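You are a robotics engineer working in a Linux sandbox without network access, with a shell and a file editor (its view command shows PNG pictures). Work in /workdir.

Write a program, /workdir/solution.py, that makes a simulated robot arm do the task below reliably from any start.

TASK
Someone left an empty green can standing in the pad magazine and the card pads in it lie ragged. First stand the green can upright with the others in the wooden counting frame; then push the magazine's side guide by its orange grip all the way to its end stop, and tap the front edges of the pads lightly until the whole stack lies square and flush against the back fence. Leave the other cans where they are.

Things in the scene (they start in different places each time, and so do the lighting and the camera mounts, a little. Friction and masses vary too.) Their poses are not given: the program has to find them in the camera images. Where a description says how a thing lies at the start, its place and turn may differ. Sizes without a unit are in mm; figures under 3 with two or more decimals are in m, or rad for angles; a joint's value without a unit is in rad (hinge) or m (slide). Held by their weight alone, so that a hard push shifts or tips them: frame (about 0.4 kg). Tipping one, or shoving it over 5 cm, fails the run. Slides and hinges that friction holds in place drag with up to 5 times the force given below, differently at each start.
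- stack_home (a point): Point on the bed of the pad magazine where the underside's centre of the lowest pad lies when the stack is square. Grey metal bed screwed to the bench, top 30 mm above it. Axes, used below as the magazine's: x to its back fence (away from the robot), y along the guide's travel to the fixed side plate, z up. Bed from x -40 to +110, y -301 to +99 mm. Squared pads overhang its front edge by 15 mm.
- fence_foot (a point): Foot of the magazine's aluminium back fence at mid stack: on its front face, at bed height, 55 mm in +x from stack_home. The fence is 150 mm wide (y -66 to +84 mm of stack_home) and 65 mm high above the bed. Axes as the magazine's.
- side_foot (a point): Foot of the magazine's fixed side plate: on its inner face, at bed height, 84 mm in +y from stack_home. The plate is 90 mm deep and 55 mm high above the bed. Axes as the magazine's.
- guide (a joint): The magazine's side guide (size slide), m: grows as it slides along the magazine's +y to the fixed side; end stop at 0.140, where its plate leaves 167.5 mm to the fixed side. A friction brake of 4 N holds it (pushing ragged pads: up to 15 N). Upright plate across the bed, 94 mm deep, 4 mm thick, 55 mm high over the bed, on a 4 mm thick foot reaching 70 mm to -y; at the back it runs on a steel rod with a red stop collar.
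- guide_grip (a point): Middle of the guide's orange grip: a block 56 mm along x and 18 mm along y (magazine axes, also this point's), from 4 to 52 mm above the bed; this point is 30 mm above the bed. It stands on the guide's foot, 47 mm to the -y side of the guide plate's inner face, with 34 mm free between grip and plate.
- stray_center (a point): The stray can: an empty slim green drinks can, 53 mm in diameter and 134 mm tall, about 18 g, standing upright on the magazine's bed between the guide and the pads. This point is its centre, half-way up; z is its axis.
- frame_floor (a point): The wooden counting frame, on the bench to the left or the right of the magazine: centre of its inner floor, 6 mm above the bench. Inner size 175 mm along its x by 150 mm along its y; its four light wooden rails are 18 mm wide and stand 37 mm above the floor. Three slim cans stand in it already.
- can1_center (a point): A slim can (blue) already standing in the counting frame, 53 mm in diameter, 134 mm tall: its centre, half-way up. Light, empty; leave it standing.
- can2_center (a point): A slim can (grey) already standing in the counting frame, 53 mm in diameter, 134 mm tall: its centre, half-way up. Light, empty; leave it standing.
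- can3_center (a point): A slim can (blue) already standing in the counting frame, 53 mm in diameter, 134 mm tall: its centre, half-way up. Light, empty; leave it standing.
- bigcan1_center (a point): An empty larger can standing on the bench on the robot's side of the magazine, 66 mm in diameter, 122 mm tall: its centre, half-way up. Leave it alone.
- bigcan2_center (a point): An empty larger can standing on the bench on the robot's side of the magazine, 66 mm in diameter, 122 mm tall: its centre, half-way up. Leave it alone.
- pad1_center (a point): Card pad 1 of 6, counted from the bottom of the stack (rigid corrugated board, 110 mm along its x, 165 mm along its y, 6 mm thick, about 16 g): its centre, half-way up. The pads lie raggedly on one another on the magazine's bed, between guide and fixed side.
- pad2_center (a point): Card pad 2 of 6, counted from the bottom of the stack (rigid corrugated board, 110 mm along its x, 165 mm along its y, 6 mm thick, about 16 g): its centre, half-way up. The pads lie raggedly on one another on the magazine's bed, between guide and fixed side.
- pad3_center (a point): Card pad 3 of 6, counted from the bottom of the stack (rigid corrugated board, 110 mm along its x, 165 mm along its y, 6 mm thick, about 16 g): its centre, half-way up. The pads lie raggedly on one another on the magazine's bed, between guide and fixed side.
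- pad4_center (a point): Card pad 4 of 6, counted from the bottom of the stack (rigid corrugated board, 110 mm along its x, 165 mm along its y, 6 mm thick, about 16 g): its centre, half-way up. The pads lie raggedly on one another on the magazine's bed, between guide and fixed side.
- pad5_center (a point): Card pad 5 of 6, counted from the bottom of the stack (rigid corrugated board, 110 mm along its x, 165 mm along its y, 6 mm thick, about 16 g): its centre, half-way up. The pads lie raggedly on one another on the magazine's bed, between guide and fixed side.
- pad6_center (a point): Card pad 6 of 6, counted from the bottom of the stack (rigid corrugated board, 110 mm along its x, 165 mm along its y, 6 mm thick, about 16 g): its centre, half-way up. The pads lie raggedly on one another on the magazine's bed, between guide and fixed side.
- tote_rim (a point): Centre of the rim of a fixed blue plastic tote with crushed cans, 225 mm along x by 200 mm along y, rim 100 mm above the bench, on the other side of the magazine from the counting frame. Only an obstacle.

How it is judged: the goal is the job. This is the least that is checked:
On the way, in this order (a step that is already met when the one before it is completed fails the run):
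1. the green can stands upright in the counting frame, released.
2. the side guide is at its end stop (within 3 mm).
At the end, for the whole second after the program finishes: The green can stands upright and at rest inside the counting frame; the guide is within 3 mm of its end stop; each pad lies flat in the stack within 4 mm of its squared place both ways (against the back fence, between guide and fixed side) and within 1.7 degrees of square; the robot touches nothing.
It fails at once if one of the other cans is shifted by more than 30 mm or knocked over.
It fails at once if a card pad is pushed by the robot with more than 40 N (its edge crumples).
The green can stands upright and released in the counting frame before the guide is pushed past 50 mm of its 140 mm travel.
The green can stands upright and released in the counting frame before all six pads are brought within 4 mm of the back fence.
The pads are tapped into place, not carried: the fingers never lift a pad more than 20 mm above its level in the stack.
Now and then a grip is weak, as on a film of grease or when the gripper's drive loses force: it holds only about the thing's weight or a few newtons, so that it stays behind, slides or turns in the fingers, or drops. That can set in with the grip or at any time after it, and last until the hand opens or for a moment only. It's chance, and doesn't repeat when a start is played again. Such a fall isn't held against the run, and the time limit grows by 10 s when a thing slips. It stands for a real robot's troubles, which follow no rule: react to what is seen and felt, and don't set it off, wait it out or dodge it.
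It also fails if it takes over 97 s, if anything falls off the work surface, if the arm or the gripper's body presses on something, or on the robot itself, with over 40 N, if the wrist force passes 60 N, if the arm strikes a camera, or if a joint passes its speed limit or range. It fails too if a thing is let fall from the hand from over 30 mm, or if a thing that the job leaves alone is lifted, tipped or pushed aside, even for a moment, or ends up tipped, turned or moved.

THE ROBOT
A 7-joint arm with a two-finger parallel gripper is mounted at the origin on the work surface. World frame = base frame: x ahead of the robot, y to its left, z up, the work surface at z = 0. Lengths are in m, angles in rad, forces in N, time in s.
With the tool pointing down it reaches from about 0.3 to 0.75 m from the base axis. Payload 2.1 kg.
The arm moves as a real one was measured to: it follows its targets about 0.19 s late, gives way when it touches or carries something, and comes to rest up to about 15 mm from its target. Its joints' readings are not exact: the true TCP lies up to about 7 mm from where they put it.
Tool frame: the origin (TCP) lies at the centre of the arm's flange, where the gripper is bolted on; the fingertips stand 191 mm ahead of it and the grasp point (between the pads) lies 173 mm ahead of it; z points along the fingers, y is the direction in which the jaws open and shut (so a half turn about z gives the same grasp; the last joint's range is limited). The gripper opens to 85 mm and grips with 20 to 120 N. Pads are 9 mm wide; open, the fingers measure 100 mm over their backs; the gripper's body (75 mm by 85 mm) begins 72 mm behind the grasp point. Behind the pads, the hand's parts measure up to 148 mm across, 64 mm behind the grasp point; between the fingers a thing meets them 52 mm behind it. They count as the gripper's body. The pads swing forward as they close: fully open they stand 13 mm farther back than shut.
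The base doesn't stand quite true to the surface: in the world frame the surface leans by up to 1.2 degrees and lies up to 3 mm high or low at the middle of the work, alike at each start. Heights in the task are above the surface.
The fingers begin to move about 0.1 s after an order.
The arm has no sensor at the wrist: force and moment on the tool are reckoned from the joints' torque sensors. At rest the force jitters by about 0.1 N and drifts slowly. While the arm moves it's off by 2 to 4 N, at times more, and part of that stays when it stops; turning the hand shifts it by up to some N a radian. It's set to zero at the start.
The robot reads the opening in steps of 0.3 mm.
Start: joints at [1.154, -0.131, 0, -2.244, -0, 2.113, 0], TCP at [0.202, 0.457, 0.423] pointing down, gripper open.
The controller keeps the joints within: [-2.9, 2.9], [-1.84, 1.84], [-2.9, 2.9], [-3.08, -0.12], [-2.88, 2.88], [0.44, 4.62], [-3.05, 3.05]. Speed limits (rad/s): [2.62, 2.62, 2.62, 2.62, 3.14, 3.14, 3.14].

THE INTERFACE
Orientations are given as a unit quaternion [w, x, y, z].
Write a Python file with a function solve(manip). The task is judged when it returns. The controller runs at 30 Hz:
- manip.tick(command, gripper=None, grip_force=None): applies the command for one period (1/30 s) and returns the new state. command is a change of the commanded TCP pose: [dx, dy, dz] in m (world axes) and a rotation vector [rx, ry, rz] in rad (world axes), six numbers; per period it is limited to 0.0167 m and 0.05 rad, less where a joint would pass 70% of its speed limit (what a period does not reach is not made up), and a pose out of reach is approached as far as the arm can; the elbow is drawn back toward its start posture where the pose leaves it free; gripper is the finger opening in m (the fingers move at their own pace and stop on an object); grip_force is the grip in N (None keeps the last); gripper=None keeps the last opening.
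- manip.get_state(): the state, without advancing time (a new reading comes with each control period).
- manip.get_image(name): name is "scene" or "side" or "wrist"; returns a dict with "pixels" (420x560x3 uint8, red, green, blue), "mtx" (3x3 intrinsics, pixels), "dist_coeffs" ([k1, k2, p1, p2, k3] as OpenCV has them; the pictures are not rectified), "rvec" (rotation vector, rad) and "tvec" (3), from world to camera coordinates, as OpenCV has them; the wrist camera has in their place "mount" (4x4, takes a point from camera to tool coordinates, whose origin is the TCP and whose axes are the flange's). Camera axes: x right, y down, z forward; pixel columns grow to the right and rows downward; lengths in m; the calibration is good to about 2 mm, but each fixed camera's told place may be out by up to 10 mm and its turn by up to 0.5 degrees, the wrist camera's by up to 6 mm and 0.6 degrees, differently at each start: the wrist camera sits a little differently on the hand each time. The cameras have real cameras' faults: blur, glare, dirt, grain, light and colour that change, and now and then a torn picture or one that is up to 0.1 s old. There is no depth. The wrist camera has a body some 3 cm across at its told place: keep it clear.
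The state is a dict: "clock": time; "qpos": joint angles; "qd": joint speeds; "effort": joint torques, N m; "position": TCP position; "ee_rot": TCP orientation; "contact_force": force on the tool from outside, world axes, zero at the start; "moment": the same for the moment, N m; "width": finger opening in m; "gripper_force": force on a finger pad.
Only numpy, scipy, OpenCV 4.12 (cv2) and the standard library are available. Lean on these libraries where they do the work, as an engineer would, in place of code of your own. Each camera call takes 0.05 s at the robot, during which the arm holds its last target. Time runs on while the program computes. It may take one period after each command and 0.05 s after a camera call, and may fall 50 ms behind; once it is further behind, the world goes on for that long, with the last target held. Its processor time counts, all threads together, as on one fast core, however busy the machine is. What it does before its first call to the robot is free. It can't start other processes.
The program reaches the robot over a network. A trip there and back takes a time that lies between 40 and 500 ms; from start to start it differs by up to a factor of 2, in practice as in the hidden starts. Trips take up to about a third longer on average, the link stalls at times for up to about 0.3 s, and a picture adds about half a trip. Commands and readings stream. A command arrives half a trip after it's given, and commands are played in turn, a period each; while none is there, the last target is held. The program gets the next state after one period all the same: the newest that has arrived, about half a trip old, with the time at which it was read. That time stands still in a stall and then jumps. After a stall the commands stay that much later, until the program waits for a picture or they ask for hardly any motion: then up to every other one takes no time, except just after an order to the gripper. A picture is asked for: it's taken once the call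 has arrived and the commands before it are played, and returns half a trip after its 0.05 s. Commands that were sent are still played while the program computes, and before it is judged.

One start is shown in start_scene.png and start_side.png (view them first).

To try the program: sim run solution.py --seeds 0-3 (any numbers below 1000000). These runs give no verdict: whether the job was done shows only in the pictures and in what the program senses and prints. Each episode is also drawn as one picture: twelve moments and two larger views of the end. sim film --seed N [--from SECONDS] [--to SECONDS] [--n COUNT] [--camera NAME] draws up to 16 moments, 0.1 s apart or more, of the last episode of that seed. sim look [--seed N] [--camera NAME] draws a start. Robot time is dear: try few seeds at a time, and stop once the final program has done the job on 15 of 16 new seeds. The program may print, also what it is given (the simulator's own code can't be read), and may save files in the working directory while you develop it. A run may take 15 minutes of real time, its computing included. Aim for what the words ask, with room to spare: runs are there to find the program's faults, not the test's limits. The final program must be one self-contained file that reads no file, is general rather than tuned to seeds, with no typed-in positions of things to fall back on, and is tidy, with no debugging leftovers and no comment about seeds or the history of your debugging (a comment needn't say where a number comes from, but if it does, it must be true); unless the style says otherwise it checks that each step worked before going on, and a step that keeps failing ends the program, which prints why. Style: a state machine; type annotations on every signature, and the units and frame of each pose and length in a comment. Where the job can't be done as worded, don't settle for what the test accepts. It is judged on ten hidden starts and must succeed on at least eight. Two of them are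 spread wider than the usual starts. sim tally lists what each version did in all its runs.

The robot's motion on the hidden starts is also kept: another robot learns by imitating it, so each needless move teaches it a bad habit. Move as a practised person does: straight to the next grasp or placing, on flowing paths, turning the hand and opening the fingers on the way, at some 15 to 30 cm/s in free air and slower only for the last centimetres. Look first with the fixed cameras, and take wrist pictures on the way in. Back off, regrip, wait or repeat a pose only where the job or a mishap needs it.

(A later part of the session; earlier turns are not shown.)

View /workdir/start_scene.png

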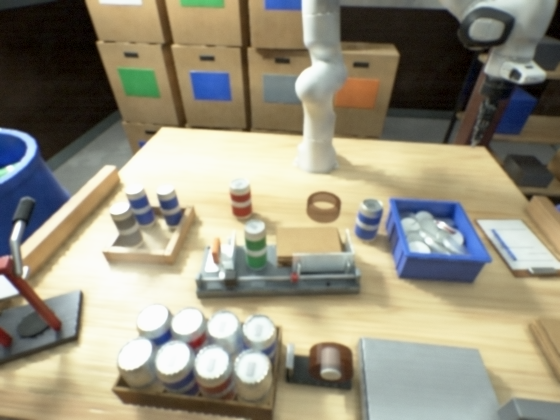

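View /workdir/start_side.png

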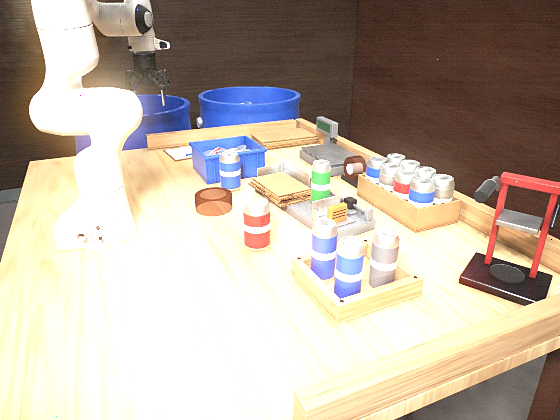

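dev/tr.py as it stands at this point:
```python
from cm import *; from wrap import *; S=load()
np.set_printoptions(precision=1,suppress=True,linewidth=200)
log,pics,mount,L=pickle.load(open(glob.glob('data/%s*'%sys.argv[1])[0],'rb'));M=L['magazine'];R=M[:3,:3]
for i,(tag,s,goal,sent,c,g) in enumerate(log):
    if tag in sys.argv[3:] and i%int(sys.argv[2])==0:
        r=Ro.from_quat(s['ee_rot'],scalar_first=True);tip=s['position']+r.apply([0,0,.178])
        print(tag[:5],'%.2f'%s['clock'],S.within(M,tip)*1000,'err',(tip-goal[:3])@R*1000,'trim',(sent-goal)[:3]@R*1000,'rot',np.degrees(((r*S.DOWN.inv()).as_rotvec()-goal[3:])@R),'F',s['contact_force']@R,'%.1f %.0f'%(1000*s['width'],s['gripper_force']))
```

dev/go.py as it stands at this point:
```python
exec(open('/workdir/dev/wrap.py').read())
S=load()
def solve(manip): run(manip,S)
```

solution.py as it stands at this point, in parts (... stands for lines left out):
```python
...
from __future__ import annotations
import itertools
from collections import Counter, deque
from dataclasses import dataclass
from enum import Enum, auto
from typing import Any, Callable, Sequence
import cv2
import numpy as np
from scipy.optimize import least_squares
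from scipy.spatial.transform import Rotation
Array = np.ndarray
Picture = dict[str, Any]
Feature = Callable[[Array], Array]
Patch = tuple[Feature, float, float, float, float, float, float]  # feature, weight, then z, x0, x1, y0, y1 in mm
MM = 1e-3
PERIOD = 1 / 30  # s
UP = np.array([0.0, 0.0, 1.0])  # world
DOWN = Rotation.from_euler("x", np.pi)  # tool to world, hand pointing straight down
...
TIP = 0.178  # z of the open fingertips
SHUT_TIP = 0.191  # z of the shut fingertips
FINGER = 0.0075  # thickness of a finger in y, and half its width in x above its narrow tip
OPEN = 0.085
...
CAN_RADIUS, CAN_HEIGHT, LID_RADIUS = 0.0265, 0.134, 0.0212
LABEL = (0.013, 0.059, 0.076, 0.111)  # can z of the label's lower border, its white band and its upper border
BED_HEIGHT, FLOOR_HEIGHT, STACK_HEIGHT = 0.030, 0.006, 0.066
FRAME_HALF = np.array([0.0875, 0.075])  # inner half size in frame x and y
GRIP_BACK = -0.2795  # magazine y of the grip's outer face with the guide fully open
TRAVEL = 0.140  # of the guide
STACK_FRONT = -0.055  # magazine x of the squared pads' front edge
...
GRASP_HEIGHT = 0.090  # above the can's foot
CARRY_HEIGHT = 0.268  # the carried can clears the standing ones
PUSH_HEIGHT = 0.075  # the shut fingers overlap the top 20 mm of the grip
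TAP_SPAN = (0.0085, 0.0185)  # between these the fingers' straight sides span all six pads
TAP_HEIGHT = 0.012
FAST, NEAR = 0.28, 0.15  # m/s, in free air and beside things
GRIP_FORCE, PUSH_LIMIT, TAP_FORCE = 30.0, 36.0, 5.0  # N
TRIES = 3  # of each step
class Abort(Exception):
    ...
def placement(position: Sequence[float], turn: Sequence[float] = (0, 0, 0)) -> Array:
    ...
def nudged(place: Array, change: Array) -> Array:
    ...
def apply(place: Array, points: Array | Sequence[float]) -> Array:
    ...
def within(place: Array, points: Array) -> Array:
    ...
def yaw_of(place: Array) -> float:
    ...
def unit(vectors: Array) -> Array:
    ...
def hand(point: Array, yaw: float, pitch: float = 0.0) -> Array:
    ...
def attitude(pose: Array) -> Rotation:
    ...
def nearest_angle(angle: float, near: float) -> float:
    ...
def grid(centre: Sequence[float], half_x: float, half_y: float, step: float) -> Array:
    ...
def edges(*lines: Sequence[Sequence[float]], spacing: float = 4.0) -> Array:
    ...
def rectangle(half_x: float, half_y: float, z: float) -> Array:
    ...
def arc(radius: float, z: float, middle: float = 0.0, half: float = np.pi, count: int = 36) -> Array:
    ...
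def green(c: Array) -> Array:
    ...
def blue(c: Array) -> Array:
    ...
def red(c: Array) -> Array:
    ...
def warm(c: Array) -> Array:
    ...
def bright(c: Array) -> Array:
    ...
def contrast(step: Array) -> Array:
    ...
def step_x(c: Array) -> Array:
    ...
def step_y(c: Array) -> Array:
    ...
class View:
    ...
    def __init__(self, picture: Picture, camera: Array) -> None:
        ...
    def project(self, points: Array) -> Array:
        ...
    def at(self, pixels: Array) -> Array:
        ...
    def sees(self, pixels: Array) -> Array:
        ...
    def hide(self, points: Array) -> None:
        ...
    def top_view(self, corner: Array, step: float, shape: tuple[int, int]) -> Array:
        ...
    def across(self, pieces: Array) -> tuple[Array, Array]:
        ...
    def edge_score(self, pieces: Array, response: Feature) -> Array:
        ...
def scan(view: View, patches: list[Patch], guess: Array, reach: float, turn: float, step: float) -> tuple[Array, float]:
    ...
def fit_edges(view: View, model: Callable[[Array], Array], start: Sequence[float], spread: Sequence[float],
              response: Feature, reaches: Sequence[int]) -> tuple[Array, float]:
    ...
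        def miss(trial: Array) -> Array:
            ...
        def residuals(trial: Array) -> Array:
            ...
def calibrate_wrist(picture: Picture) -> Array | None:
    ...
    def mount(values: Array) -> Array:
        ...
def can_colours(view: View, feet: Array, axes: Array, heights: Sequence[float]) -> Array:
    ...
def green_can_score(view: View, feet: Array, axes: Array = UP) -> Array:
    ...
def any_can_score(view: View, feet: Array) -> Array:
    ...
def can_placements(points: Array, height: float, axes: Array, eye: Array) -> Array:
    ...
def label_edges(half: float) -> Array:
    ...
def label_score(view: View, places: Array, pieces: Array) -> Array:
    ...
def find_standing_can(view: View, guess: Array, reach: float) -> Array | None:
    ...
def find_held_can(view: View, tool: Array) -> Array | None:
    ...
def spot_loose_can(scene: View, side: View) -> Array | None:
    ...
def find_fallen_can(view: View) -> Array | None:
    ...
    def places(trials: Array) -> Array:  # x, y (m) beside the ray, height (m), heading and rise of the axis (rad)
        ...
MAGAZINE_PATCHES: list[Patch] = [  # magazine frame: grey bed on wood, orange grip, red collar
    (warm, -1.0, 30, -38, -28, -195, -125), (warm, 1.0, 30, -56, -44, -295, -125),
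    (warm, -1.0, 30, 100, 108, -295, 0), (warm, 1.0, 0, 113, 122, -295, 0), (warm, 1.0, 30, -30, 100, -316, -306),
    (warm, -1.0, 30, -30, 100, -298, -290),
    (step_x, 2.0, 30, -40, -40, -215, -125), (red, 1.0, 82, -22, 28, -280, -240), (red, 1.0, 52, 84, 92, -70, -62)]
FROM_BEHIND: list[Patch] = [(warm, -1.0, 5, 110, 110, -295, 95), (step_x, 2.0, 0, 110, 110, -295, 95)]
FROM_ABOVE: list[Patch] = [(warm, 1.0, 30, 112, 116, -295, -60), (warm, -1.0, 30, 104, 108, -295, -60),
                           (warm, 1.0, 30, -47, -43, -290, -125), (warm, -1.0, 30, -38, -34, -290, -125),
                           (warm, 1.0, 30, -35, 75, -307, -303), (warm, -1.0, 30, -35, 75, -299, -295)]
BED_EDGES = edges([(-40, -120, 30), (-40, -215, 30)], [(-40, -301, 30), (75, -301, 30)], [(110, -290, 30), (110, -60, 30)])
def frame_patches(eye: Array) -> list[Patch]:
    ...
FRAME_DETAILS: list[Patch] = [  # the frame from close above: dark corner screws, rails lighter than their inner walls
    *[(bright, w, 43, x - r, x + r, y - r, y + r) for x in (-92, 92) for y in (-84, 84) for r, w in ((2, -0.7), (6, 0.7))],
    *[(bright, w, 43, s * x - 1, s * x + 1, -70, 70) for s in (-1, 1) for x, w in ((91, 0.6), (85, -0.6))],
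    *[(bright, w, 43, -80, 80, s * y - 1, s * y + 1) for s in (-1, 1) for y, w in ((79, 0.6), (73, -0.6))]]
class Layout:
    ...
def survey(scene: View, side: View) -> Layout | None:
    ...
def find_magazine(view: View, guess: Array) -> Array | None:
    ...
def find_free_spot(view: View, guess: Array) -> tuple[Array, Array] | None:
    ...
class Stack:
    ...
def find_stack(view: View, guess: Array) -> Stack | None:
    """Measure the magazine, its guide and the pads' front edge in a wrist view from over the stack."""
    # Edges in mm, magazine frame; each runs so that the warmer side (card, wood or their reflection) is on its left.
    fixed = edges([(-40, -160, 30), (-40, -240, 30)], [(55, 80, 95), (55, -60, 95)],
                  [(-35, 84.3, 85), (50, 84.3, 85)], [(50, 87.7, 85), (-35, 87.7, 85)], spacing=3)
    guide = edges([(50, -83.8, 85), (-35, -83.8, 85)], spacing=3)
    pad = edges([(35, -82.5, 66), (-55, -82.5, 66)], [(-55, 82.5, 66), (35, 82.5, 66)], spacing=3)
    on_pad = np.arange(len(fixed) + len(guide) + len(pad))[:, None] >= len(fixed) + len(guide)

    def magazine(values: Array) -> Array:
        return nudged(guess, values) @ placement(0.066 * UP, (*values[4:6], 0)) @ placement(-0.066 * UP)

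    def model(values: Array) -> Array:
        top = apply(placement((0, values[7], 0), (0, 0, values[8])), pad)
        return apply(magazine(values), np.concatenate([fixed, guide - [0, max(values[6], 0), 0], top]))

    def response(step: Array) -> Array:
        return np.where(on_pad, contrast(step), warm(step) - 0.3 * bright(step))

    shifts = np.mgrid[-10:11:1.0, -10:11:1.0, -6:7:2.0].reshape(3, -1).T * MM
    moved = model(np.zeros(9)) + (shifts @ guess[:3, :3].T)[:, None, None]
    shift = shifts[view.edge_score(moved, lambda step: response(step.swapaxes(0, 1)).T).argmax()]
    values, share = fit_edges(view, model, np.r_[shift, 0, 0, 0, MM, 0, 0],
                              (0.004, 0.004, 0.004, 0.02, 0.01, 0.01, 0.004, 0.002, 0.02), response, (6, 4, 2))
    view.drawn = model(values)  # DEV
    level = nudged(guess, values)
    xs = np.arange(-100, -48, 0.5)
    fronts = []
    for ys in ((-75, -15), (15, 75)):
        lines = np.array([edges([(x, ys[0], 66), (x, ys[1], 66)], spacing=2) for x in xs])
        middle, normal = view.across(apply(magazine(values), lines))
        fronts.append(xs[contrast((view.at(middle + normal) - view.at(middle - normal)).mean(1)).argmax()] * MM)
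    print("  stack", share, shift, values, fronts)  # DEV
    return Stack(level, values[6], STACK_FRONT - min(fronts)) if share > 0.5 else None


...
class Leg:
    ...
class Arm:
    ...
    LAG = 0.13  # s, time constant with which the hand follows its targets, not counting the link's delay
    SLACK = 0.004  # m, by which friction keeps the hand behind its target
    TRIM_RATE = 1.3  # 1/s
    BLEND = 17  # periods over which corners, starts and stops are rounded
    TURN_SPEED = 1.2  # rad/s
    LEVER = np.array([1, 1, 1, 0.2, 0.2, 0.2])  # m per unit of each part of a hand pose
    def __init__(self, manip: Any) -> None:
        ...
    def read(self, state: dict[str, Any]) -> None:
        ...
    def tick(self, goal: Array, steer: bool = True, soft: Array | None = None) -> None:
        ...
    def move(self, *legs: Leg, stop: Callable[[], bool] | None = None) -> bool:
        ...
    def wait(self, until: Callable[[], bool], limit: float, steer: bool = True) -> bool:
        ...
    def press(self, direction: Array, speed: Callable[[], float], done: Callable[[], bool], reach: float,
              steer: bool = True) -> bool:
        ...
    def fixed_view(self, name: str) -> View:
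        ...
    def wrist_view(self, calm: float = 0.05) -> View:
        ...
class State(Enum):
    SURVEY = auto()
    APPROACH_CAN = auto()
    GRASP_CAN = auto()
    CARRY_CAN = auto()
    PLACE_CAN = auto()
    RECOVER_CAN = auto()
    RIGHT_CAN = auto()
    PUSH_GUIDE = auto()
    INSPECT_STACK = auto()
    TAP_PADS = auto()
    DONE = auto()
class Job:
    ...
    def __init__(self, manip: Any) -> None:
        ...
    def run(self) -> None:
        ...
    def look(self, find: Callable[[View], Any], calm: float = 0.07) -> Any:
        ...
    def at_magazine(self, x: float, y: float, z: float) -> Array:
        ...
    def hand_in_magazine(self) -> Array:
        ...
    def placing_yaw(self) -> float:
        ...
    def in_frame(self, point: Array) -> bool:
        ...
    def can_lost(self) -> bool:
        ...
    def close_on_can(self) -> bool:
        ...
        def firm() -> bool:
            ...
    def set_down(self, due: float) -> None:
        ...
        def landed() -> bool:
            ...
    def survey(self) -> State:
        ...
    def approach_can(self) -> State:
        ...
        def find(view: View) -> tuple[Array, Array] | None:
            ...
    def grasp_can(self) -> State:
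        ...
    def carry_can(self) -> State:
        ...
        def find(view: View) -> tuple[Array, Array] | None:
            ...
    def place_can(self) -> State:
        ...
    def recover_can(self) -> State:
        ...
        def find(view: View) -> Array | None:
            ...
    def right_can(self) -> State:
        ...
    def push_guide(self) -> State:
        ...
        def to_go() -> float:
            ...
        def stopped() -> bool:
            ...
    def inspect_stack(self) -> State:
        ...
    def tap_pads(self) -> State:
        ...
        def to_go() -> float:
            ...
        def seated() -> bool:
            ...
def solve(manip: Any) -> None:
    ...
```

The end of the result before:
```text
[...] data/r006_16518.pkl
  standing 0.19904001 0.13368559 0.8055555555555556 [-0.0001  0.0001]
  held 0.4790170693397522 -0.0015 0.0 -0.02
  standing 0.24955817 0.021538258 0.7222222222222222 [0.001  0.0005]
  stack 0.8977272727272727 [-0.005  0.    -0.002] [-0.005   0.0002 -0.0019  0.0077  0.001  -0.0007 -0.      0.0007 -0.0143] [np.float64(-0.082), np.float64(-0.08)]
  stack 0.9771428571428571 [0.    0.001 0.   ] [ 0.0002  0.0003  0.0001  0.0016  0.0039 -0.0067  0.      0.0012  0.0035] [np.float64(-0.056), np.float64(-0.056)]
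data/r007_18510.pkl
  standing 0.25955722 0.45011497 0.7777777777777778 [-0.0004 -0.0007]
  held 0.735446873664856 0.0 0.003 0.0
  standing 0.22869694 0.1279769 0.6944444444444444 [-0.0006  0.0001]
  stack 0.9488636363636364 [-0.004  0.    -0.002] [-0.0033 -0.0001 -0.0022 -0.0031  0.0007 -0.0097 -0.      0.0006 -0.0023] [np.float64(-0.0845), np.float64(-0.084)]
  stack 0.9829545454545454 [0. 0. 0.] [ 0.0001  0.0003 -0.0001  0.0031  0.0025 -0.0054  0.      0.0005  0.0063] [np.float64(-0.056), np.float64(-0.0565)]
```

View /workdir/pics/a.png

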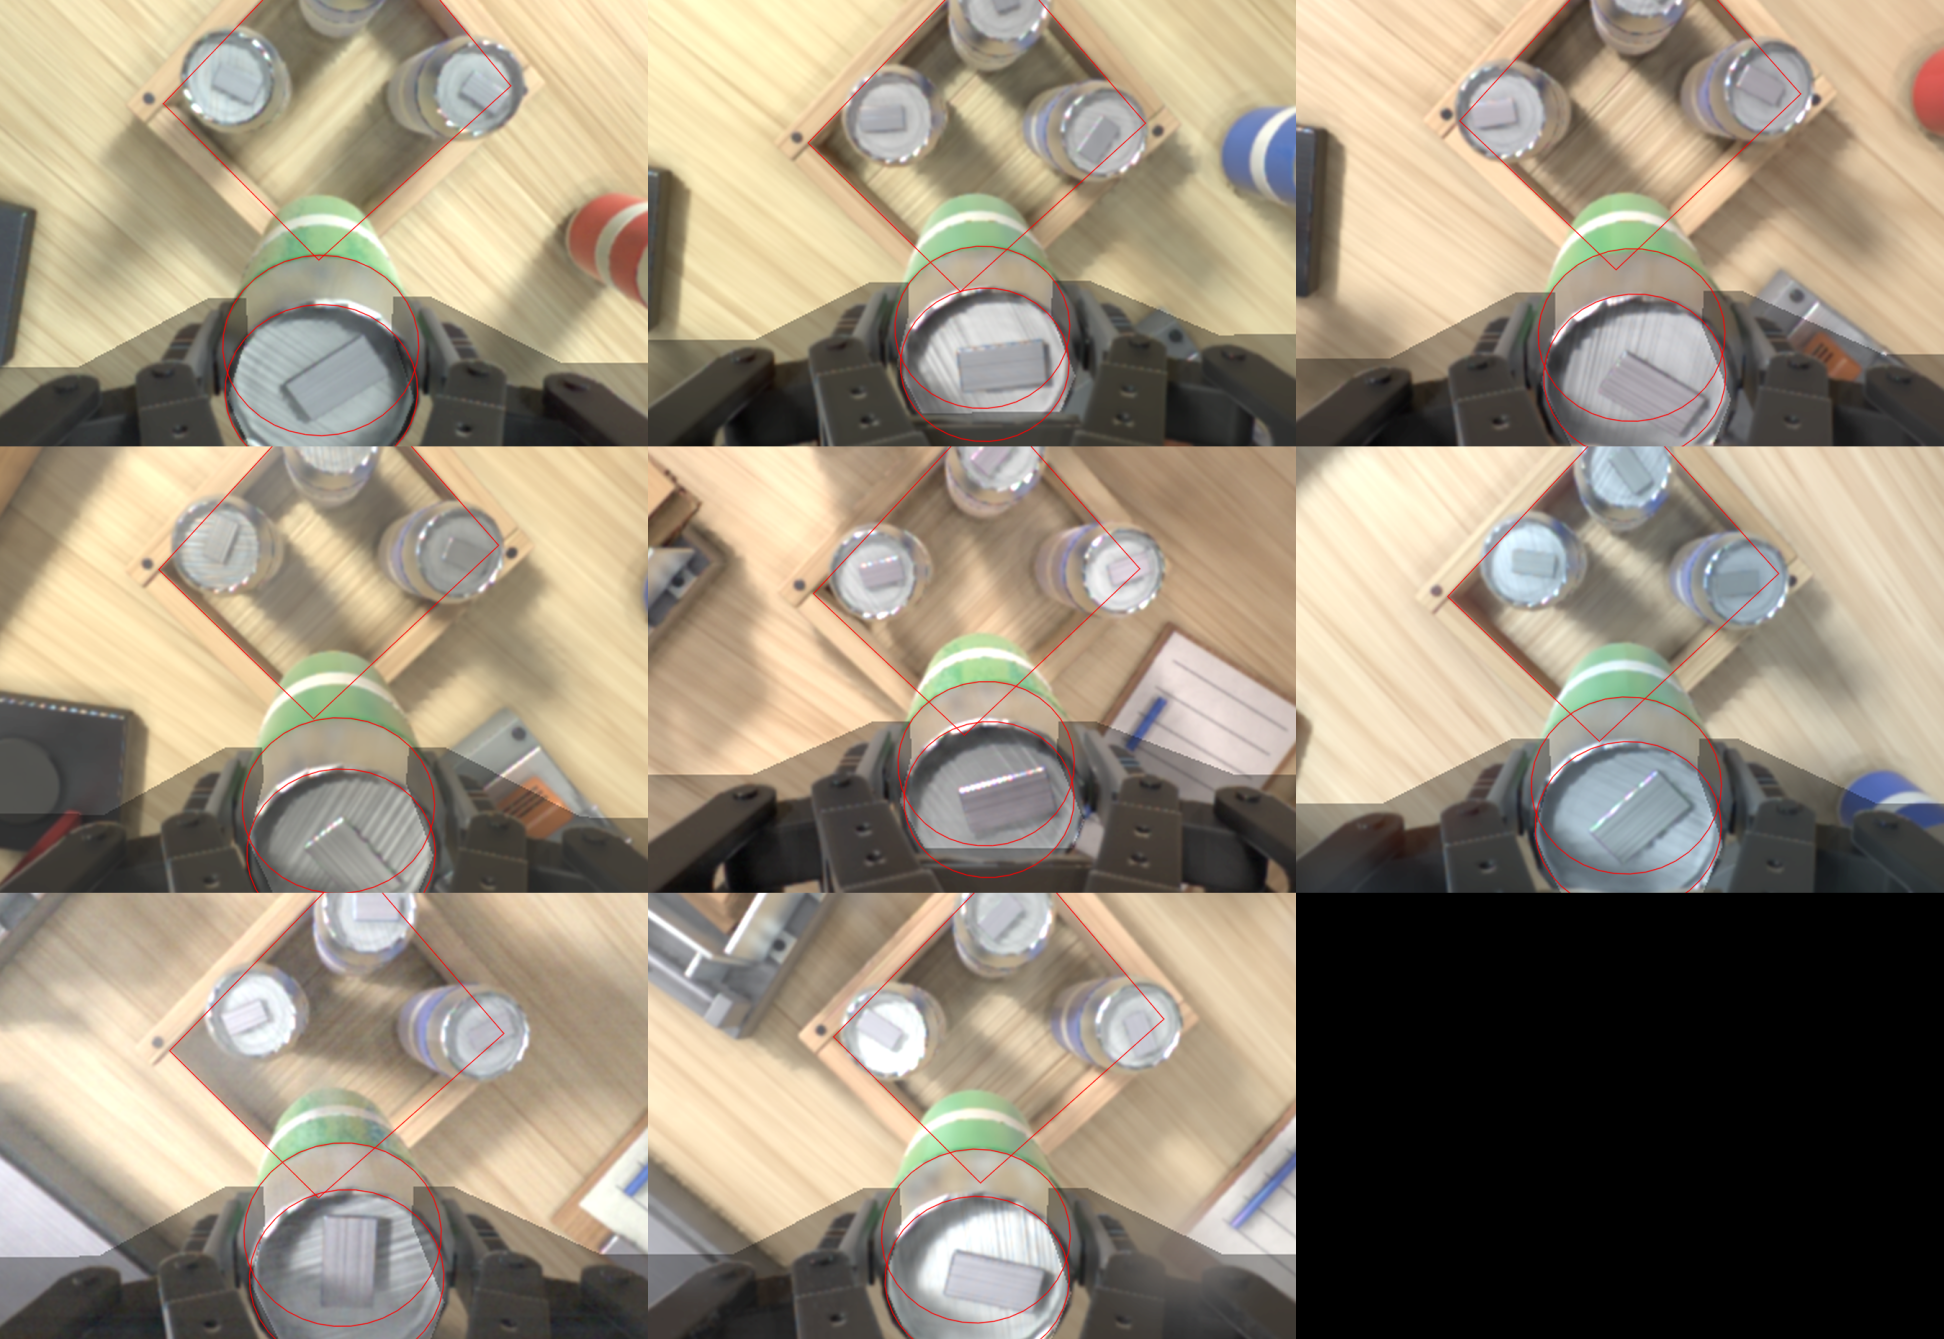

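```bash
cd /workdir; python3 - <<'E'
s=open('solution.py').read()
def rep(a,b):
    global s
    assert s.count(a)>=1,a
    s=s.replace(a,b)
rep('''    values, share = fit_edges(view, model, np.r_[shift, 0, 0, 0, MM, 0, 0],''','''    shorts = np.arange(0.5, 40, 1.0) * MM
    plate_and_grip = np.concatenate([guide, edges([(28, -138.3, 81), (-20, -138.3, 81)], spacing=1.5)]) + shift
    short = shorts[view.edge_score(apply(guess, plate_and_grip - shorts[:, None, None, None] * [0, 1, 0]), warm).argmax()]
    values, share = fit_edges(view, model, np.r_[shift, 0, 0, 0, short, 0, 0],''')
rep('print("  stack", share, shift,','print("  stack", share, shift, short,')
open('solution.py','w').write(s)
E
python3 dev/replay.py none r00 | grep -E "stack" | cut -c1-130
cat > dev/drop_t.py <<'E'
exec(open('/workdir/dev/wrap.py').read())
S=load()
class P(Proxy):
    n=0
    def tick(s,c,gripper=None,grip_force=None):
        if s.tag=='carry_can':
            s.n+=1
            if AT<=s.n<AT+9: gripper=.062
        return Proxy.tick(s,c,gripper,grip_force)
def solve(manip): run(manip,S,None,P)
E
for a in 3 22 48; do (echo "AT=$a"; cat dev/drop_t.py) > dev/drop$a.py; done
sim run dev/drop3.py --seeds 9; sim run dev/drop22.py --seeds 10;  sim run dev/drop48.py --seeds 11
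```

```text
  stack 1.0 [-0.005 -0.001 -0.002] 0.0005 [-0.0044 -0.0011 -0.0026 -0.0025  0.0011 -0.0041 -0.      0.0002 -0.0084] [np.float64(-0
  stack 0.9876543209876543 [0.    0.001 0.   ] 0.0005 [ 0.0007  0.0006 -0.0003 -0.0004  0.0017 -0.0058  0.0001 -0.      0.0093] [n
  stack 0.95 [-0.004  0.    -0.004] 0.0015 [-0.0052 -0.0008 -0.0022  0.0111 -0.0007 -0.0007 -0.      0.0005 -0.0165] [np.float64(-
  stack 0.9753086419753086 [0.001 0.001 0.   ] 0.0005 [ 0.0003  0.0005  0.0007  0.0004 -0.0012 -0.01    0.      0.0003 -0.0059] [n
  stack 0.967948717948718 [-0.004 -0.001 -0.002] 0.0005 [-0.0034 -0.0015 -0.0019  0.0139  0.0066 -0.0028  0.0001  0.0008 -0.0109] 
  stack 0.978021978021978 [0.    0.001 0.   ] 0.0005 [ 0.      0.0005  0.0008 -0.0018  0.0047 -0.0064 -0.      0.0006  0.0145] [np
  stack 0.9022988505747126 [-0.002  0.    -0.004] 0.0005 [-0.0008  0.     -0.0052 -0.006  -0.0005 -0.0038 -0.      0.0007 -0.0136]
  stack 0.9261363636363636 [0.    0.001 0.   ] 0.0005 [-0.0002  0.0006 -0.0002  0.0022  0.0005 -0.0063  0.      0.0009  0.0011] [n
  stack 0.9144385026737968 [-0.003  0.    -0.002] 0.0005 [-0.0037 -0.0002 -0.002   0.01    0.005  -0.0021 -0.      0.0008 -0.0069]
  stack 0.9666666666666667 [-0.001  0.001  0.   ] 0.0005 [-0.0001  0.0009 -0.0004 -0.0014  0.0079 -0.0082  0.      0.0009  0.0113]
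  stack 0.8977272727272727 [-0.005  0.    -0.002] 0.0005 [-0.005   0.0002 -0.0019  0.0076  0.0008 -0.0024 -0.      0.0007 -0.0153]
  stack 0.9771428571428571 [0.    0.001 0.   ] 0.0005 [ 0.0003  0.0003  0.      0.0016  0.0048 -0.008  -0.      0.0012  0.0039] [n
  stack 0.9545454545454546 [-0.004  0.    -0.002] 0.0005 [-0.0033 -0.0001 -0.0023 -0.003   0.0012 -0.0088 -0.      0.0006 -0.0029]
  stack 0.9830508474576272 [0. 0. 0.] 0.0005 [ 0.      0.0003 -0.0001  0.0024  0.0035 -0.0092 -0.      0.0005  0.0059] [np.float64
seed 9: ran (31.12 s, 1.09 s of it while the program computed)
  peaks (forces smoothed over 0.04 s; joint_speed as a share of its limit): {'wrist_N': 30.26, 'joint_speed': 0.26}
  printed:
      0.0 s  SURVEY
      survey 0.9025743 1.6777716559715325 1.7045721076319755 [51.4 36.8 33.6  0.2] [ 0.5697 -0.0038] 6.875493541569916 [0.4887 0.3109] 6.875493541569916 [-0.0048 -0.1668  0.03  ]
      0.0 s  APPROACH_CAN
      magazine 2.6019333842158865 0.8979591836734694 [-0.0003  0.      0.0039 -0.0011] [ 0.0123 -0.0045  0.0039]
      standing 0.24185266 0.41718078 0.8055555555555556 [-0.0001 -0.0003]
      5.1 s  GRASP_CAN
      6.7 s  CARRY_CAN
      held 0.7023276262283324 -0.003 0.024 0.02
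        lid 0.26564586 [ 0.029  -0.0445  0.006 ]
        lid 0.2588444 [-0.055   0.0395  0.006 ]
        lid 0.23314834 [-0.045  -0.0465  0.006 ]
      frame 1.8547468942424814 0.5109489051094891 [-0.0007 -0.0009  0.0019  0.0074] [0.0091 0.0021 0.0019] -0.7190835176547733 [0.032  0.021  0.019  0.0319 0.0517] [0.029  0.0275 0.006 ] 0.0075835213
     10.9 s  PLACE_CAN
      landed [ 0.0006  0.0003 -0.0008] 0.023153873426721372 0.030576672666731655
      standing 0.26497373 0.18719149 0.7222222222222222 [-0.     -0.0006]
      stands at [0.0293 0.0309 0.006 ]
     15.0 s  PUSH_GUIDE
      pushed [ 0.0038 15.9881] [ 0.0032 25.2507]
     23.2 s  INSPECT_STACK
      stack 0.8379888268156425 [-0.002  0.    -0.004] 0.0005 [-0.0021 -0.0007 -0.0039  0.0026 -0.0013 -0.001  -0.      0.0008 -0.0084] [np.float64(-0.0805), np.float64(-0.0805)]
     23.7 s  TAP_PADS
      tapped 0.002804960380370522 [-0.0653  0.0002  0.0151] [0.0889 0.1028]
     28.9 s  INSPECT_STACK
      stack 0.8628571428571429 [0.    0.001 0.   ] 0.0005 [ 0.0003  0.0004 -0.      0.0014 -0.0004 -0.0039 -0.      0.0008  0.0106] [np.float64(-0.0565), np.float64(-0.0565)]
    Done: the can stands in the frame, the guide is shut and the stack is square.
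    saved r008_12365
seed 9 drawn, picture: /workdir/pics/film_19_9.png
1 run
seed 10: ran (50.68 s, 1.24 s of it while the program computed)
  peaks (forces smoothed over 0.04 s; joint_speed as a share of its limit): {'wrist_N': 31.12, 'joint_speed': 0.49}
  printed:
      0.0 s  SURVEY
      survey 0.9375746 2.204972753696277 1.922989250447421 [38.5 37.3 41.7  1.8] [0.6129 0.0808] -10.313240312354795 [ 0.4827 -0.3775] 5.156620156177446 [-0.0005 -0.1533  0.03  ]
      0.0 s  APPROACH_CAN
      magazine 3.0548859002285886 0.8631578947368421 [ 0.0018 -0.0011  0.0021 -0.0083] [ 0.0064 -0.0084  0.0021]
      standing 0.19425666 0.34428096 0.9444444444444444 [-0.001   0.0008]
      5.1 s  GRASP_CAN
      7.0 s  CARRY_CAN
      8.5 s  RECOVER_CAN
      loose 1.542555283665657 [ 0.604 -0.062  0.055]
      loose 1.5382668486833573 [ 0.604 -0.062  0.055]
      fallen 5424 [-0.0005 -0.0035  0.0819 -1.7315  0.5612] [-0.0004 -0.0043  0.0856 -1.7927  0.5888] 0.8125
     11.7 s  RIGHT_CAN
     22.3 s  APPROACH_CAN
      magazine 3.120085523931176 0.8842105263157894 [ 0.0035 -0.0009  0.0002 -0.0188] [-0.0006 -0.0008  0.0002]
      standing 0.20192005 0.3221283 0.8333333333333334 [-0.0016 -0.0011]
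     25.7 s  GRASP_CAN
     28.3 s  CARRY_CAN
      held 0.7007862396240234 0.0015 0.006 0.0
        lid 0.29762742 [ 0.037  -0.0425  0.006 ]
        lid 0.2909382 [-0.057   0.0435  0.006 ]
        lid 0.28446627 [-0.055  -0.0445  0.006 ]
      frame 2.6272850511576213 0.6468531468531469 [ 0.0006 -0.0019  0.0001  0.0006] [ 0.0057 -0.0114  0.0001] 0.034319489304358616 [0.038  0.019  0.0203 0.0282 0.0545] [0.023  0.0295 0.006 ] 0.030431464
     31.5 s  PLACE_CAN
      landed [ 0.0006 -0.0001 -0.0052] 0.0008048029495793113 0.026204802949579234
      standing 0.29617807 0.14407158 0.8055555555555556 [-0.0001 -0.0005]
      stands at [0.0248 0.0288 0.006 ]
     35.8 s  PUSH_GUIDE
      pushed [-0.0017 17.7635] [-0.0024 27.9971]
     42.8 s  INSPECT_STACK
      stack 0.9202127659574468 [-0.001  0.    -0.002] 0.0005 [-0.0019 -0.     -0.0015  0.0049  0.0024 -0.001  -0.      0.0008 -0.006 ] [np.float64(-0.088), np.float64(-0.0855)]
     43.2 s  TAP_PADS
      tapped 0.004767293916072335 [-0.0673  0.0014  0.0138] [0.1061 0.4435]
     48.4 s  INSPECT_STACK
      stack 0.9834254143646409 [-0.002  0.001  0.   ] 0.0005 [-0.0009  0.0008  0.0001  0.0024  0.0021 -0.0088 -0.      0.001   0.0057] [np.float64(-0.0575), np.float64(-0.0575)]
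    Done: the can stands in the frame, the guide is shut and the stack is square.
    saved r009_17859
seed 10 drawn, picture: /workdir/pics/film_20_10.png
1 run
seed 11: ran (33.07 s, 0.57 s of it while the program computed)
  peaks (forces smoothed over 0.04 s; joint_speed as a share of its limit): {'wrist_N': 32.84, 'joint_speed': 0.69}
  printed:
      0.0 s  SURVEY
      survey 1.0378464 2.2552862842063988 2.325543993253597 [18.  14.8 27.1  3.4] [0.5266 0.0352] -12.032113697747265 [0.4203 0.3297] -5.1566201561773815 [ 0.0014 -0.1584  0.03  ]
      0.0 s  APPROACH_CAN
      magazine 2.4588761953546134 0.8888888888888888 [-0.0037  0.0008  0.0024  0.0128] [0.0148 0.0071 0.0024]
      standing 0.2279023 0.4608996 0.8333333333333334 [-0.0013 -0.    ]
      4.4 s  GRASP_CAN
      6.2 s  CARRY_CAN
      8.4 s  RECOVER_CAN
      loose 1.116191852450371 [0.516 0.17  0.03 ]
      loose 1.1240579109489919 [0.516 0.17  0.03 ]
      fallen 4589 [0.0001 0.0009 0.03   0.3716 0.0675] [-0.0006  0.0015  0.0318  0.3443  0.0649] 0.8088235294117647
     11.2 s  RIGHT_CAN
     23.7 s  APPROACH_CAN
      magazine 3.1996249238489716 0.9325842696629213 [ 0.003   0.002   0.0014 -0.0168] [-0.001   0.0002  0.0014]
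      standing 0.23220861 0.45576382 0.9722222222222222 [-0.001  -0.0012]
     27.2 s  GRASP_CAN
     29.8 s  GRASP_CAN
    Stopped: GRASP_CAN has not worked in 3 tries.
    saved r010_14314
seed 11 drawn, picture: /workdir/pics/film_21_11.png
1 run
```

```bash
cd /workdir; python3 dev/tr.py r010 3 grasp_can | tail -45; python3 dev/replay.py rec r009 r010 >/dev/null; sim film --seed 11 --from 11 --to 30 --n 16 --camera scene
```

View /workdir/pics/film_21_11.png

View /workdir/pics/a.png

```text
grasp 6.08 [   2.7 -160.7  113.5] err [ 0.1 -0.6 -5.1] trim [-0.2  1.2 -2.4] rot [-0.3  0.5 -0. ] F [-0.6  0.1  1.2] 57.8 0
grasp 27.27 [   3.8 -130.7  236.9] err [ 1.2 29.2 18.4] trim [ -9.1 -19.1  -4.4] rot [ 2.7 -1.8  2.1] F [-0.8  0.8  1.1] 85.1 0
grasp 27.37 [   3.9 -131.5  236.5] err [ 0.9 27.2 19.5] trim [-10.  -19.4  -6. ] rot [ 2.4 -1.8  2.1] F [-0.8  0.8  0.7] 85.1 0
grasp 27.48 [   3.5 -131.4  236.1] err [-0.7 22.9 23.8] trim [-10.6 -20.1  -8.1] rot [ 2.3 -1.7  2. ] F [-0.7  0.7  0.4] 85.1 0
grasp 27.58 [   2.8 -130.3  235. ] err [-3.6 16.4 31.2] trim [-11.  -20.8  -9.8] rot [ 2.5 -1.5  1.8] F [-1.1 -1.   0. ] 85.1 0
grasp 27.68 [   2.2 -127.2  232.2] err [-6.3 12.1 39.8] trim [-11.5 -21.5 -11.1] rot [ 2.7 -1.3  1.7] F [-0.3 -0.6  0.7] 85.1 0
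grasp 27.77 [   1.8 -122.8  227.3] err [-8.  12.1 48.1] trim [-12.1 -22.4 -12.3] rot [ 2.9 -1.2  1.6] F [-2.4  0.6  1. ] 85.1 0
grasp 27.88 [   1.9 -115.5  216.5] err [-8.2 18.1 51.8] trim [-12.6 -23.4 -13.3] rot [ 3.2 -0.9  1.4] F [-0.7  0.7  2. ] 85.1 0
grasp 27.98 [   1.8 -108.3  201.8] err [-8.3 25.2 52. ] trim [-12.9 -23.9 -14. ] rot [ 3.3 -0.4  1.3] F [-2.5  1.3  2. ] 85.1 0
grasp 28.07 [   1.6 -105.   185.7] err [-8.5 28.5 49.8] trim [-13.  -24.  -14.7] rot [ 2.9 -0.1  1.3] F [-1.6  1.8  1.6] 85.1 0
grasp 28.09 [   1.7 -105.   182.7] err [-8.4 28.5 56.9] trim [-13.  -24.  -15.3] rot [ 2.7 -0.1  1.2] F [-0.6  1.1  0.8] 85.1 0
grasp 28.28 [   9.5 -112.   164. ] err [-0.6 21.5 43. ] trim [-13.2 -24.1 -15.5] rot [-0.1 -1.5  1.2] F [-0.7  0.3  9.6] 85.1 3
grasp 28.38 [  15.9 -116.1  162.7] err [ 5.8 17.4 42.7] trim [-14.  -24.3 -16. ] rot [-1.2 -2.5  1.2] F [-4.5 -0.1 18.8] 85.1 9
grasp 28.48 [  20.8 -123.1  161.1] err [10.7 10.4 41.1] trim [-14.3 -24.4 -17. ] rot [-2.6 -3.5  1. ] F [-4.5 -1.1 23.1] 85.1 11
grasp 28.58 [  23.7 -129.6  159.5] err [13.6  3.9 39.5] trim [-14.3 -24.4 -18.1] rot [-3.8 -4.1  0.9] F [-3.5 -1.8 24. ] 85.1 12
grasp 28.67 [  24.7 -133.6  158.3] err [14.6 -0.  38.3] trim [-14.4 -24.2 -19.1] rot [-4.4 -4.4  0.7] F [-2.9 -3.5 23.9] 85.1 12
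grasp 28.77 [  25.7 -136.7  157.4] err [15.6 -3.2 37.4] trim [-14.5 -23.6 -20.1] rot [-4.7 -4.6  0.7] F [-2.3 -3.7 25.9] 85.1 12
grasp 28.88 [  26.9 -138.8  156.8] err [16.8 -5.3 36.8] trim [-14.8 -22.6 -21.2] rot [-4.9 -4.7  0.5] F [-2.1 -5.1 25.8] 85.1 13
grasp 28.99 [  28.  -141.   156.3] err [17.9 -7.5 36.3] trim [-15.  -21.6 -22.2] rot [-5.  -4.9  0.4] F [-2.4 -6.9 27.5] 85.1 13
grasp 29.07 [  28.8 -142.8  155.8] err [18.7 -9.3 35.8] trim [-15.3 -20.6 -23.3] rot [-5.  -4.9  0.2] F [-1.9 -6.5 26.5] 85.1 13
grasp 29.18 [  29.9 -144.9  155.2] err [ 19.7 -11.4  35.2] trim [-15.6 -19.6 -24. ] rot [-4.9 -5.   0.1] F [-3.3 -7.  26.3] 85.1 13
grasp 29.28 [  22.5 -139.9  145.6] err [12.4 -6.4 25.6] trim [-15.8 -18.6 -24. ] rot [-3.9 -3.9  0. ] F [-2.5 -7.3  7.9] 85.1 5
grasp 29.37 [  17.  -143.1  138.2] err [ 6.9 -9.6 18.2] trim [-16.1 -17.6 -24. ] rot [-3.8 -3.2 -0.1] F [ -1.3 -10.7  10. ] 85.1 7
grasp 29.47 [  14.5 -146.9  133.9] err [  4.4 -13.3  13.9] trim [-16.4 -16.6 -24. ] rot [-3.5 -2.7 -0.4] F [ -0.8 -11.   11.4] 85.1 8
grasp 29.58 [  14.1 -148.7  131.8] err [  3.9 -15.2  11.8] trim [-16.6 -15.6 -24. ] rot [-3.  -2.4 -0.5] F [ -0.8 -12.   11.3] 85.1 8
grasp 29.68 [  13.9 -149.5  130.8] err [  3.8 -16.   10.8] trim [-16.9 -14.6 -24. ] rot [-2.8 -2.3 -0.6] F [ -1.2 -15.5  14. ] 84.5 11
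grasp 29.78 [  16.8 -157.6  132.4] err [  6.7 -24.1  12.4] trim [-17.1 -13.6 -24. ] rot [-3.5 -2.8 -0.7] F [ -0.5 -18.4  15.1] 70.6 12
grasp 29.88 [  18.3 -160.5  133.3] err [  8.2 -27.   13.3] trim [-17.4 -12.6 -24. ] rot [-3.3 -3.  -1. ] F [ -1.2 -16.4  16.5] 65.1 26
grasp 29.98 [  18.6 -160.3  133.8] err [  8.5 -26.8  13.8] trim [-17.7 -11.6 -24. ] rot [-3.2 -3.1 -1. ] F [ -1.8 -16.6  15.9] 64.8 26
grasp 30.08 [  19.2 -160.1  134.8] err [  9.1 -26.6  14.8] trim [-17.9 -10.5 -24. ] rot [-3.2 -3.2 -1. ] F [ -2.4 -15.6  15.5] 64.5 19
grasp 30.18 [  16.7 -152.9  132.7] err [  6.6 -19.4  12.7] trim [-18.2  -9.5 -24. ] rot [-2.6 -2.9 -0.6] F [ -1.5 -12.2   9.8] 78.7 8
grasp 30.28 [  15.  -149.   130.9] err [  4.9 -15.5  10.9] trim [-18.4  -8.5 -24. ] rot [-2.1 -2.6 -0.4] F [ -0.3 -15.5  12.6] 85.1 9
grasp 30.38 [  14.8 -149.5  130.4] err [  4.7 -16.   10.4] trim [-18.7  -7.5 -24. ] rot [-2.  -2.6 -0.5] F [ -0.5 -15.2  12.5] 85.1 9
grasp 30.47 [  14.7 -149.9  130.1] err [  4.6 -16.3  10.1] trim [-19.   -6.5 -24. ] rot [-1.8 -2.5 -0.6] F [  0.2 -15.1  12.8] 85.1 9
grasp 30.59 [  14.7 -150.1  129.9] err [  4.6 -16.6   9.9] trim [-19.2  -5.5 -24. ] rot [-1.7 -2.4 -0.7] F [  0.3 -14.8  12.9] 85.1 10
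grasp 30.67 [  14.7 -150.1  129.9] err [  4.6 -16.6   9.9] trim [-19.5  -4.5 -24. ] rot [-1.6 -2.4 -0.7] F [  0.4 -15.   12.9] 85.1 10
grasp 30.79 [  14.8 -150.   130.1] err [  4.7 -16.5  10.1] trim [-19.7  -3.5 -24. ] rot [-1.4 -2.4 -0.8] F [ -0.1 -15.   12.9] 85.1 10
grasp 30.88 [  14.9 -149.9  130.2] err [  4.8 -16.4  10.2] trim [-20.   -2.5 -24. ] rot [-1.3 -2.4 -0.8] F [ -0.2 -15.5  13.4] 85.1 10
grasp 30.98 [  15.1 -149.8  130.4] err [  5.  -16.3  10.4] trim [-20.3  -1.5 -24. ] rot [-1.2 -2.4 -0.8] F [  0.5 -16.3  13.9] 85.1 10
grasp 31.08 [  15.2 -149.7  130.5] err [  5.1 -16.2  10.5] trim [-20.5  -0.5 -24. ] rot [-1.1 -2.5 -0.9] F [  0.3 -16.6  14.1] 85.1 11
grasp 31.18 [  15.4 -149.6  130.6] err [  5.3 -16.1  10.6] trim [-20.8   0.5 -24. ] rot [-1.  -2.5 -0.9] F [ -0.4 -16.7  14.3] 85.1 11
grasp 31.28 [  15.5 -149.5  130.8] err [  5.4 -16.   10.8] trim [-21.1   1.5 -24. ] rot [-0.9 -2.5 -0.9] F [ -0.8 -17.4  14. ] 85.1 11
grasp 31.38 [  15.7 -149.4  130.9] err [  5.6 -15.9  10.9] trim [-21.3   2.5 -24. ] rot [-0.9 -2.5 -0.9] F [ -0.9 -17.3  14.5] 85.1 11
grasp 31.46 [  15.8 -149.3  131.1] err [  5.7 -15.8  11.1] trim [-21.6   3.5 -24. ] rot [-0.8 -2.5 -0.9] F [ -0.7 -17.6  14.4] 85.1 11
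grasp 31.58 [  16.  -149.1  131.3] err [  5.9 -15.6  11.3] trim [-21.8   4.5 -24. ] rot [-0.8 -2.6 -0.8] F [ -0.4 -20.8  17.2] 84.5 14
picture: /workdir/pics/part_1_11.png
```

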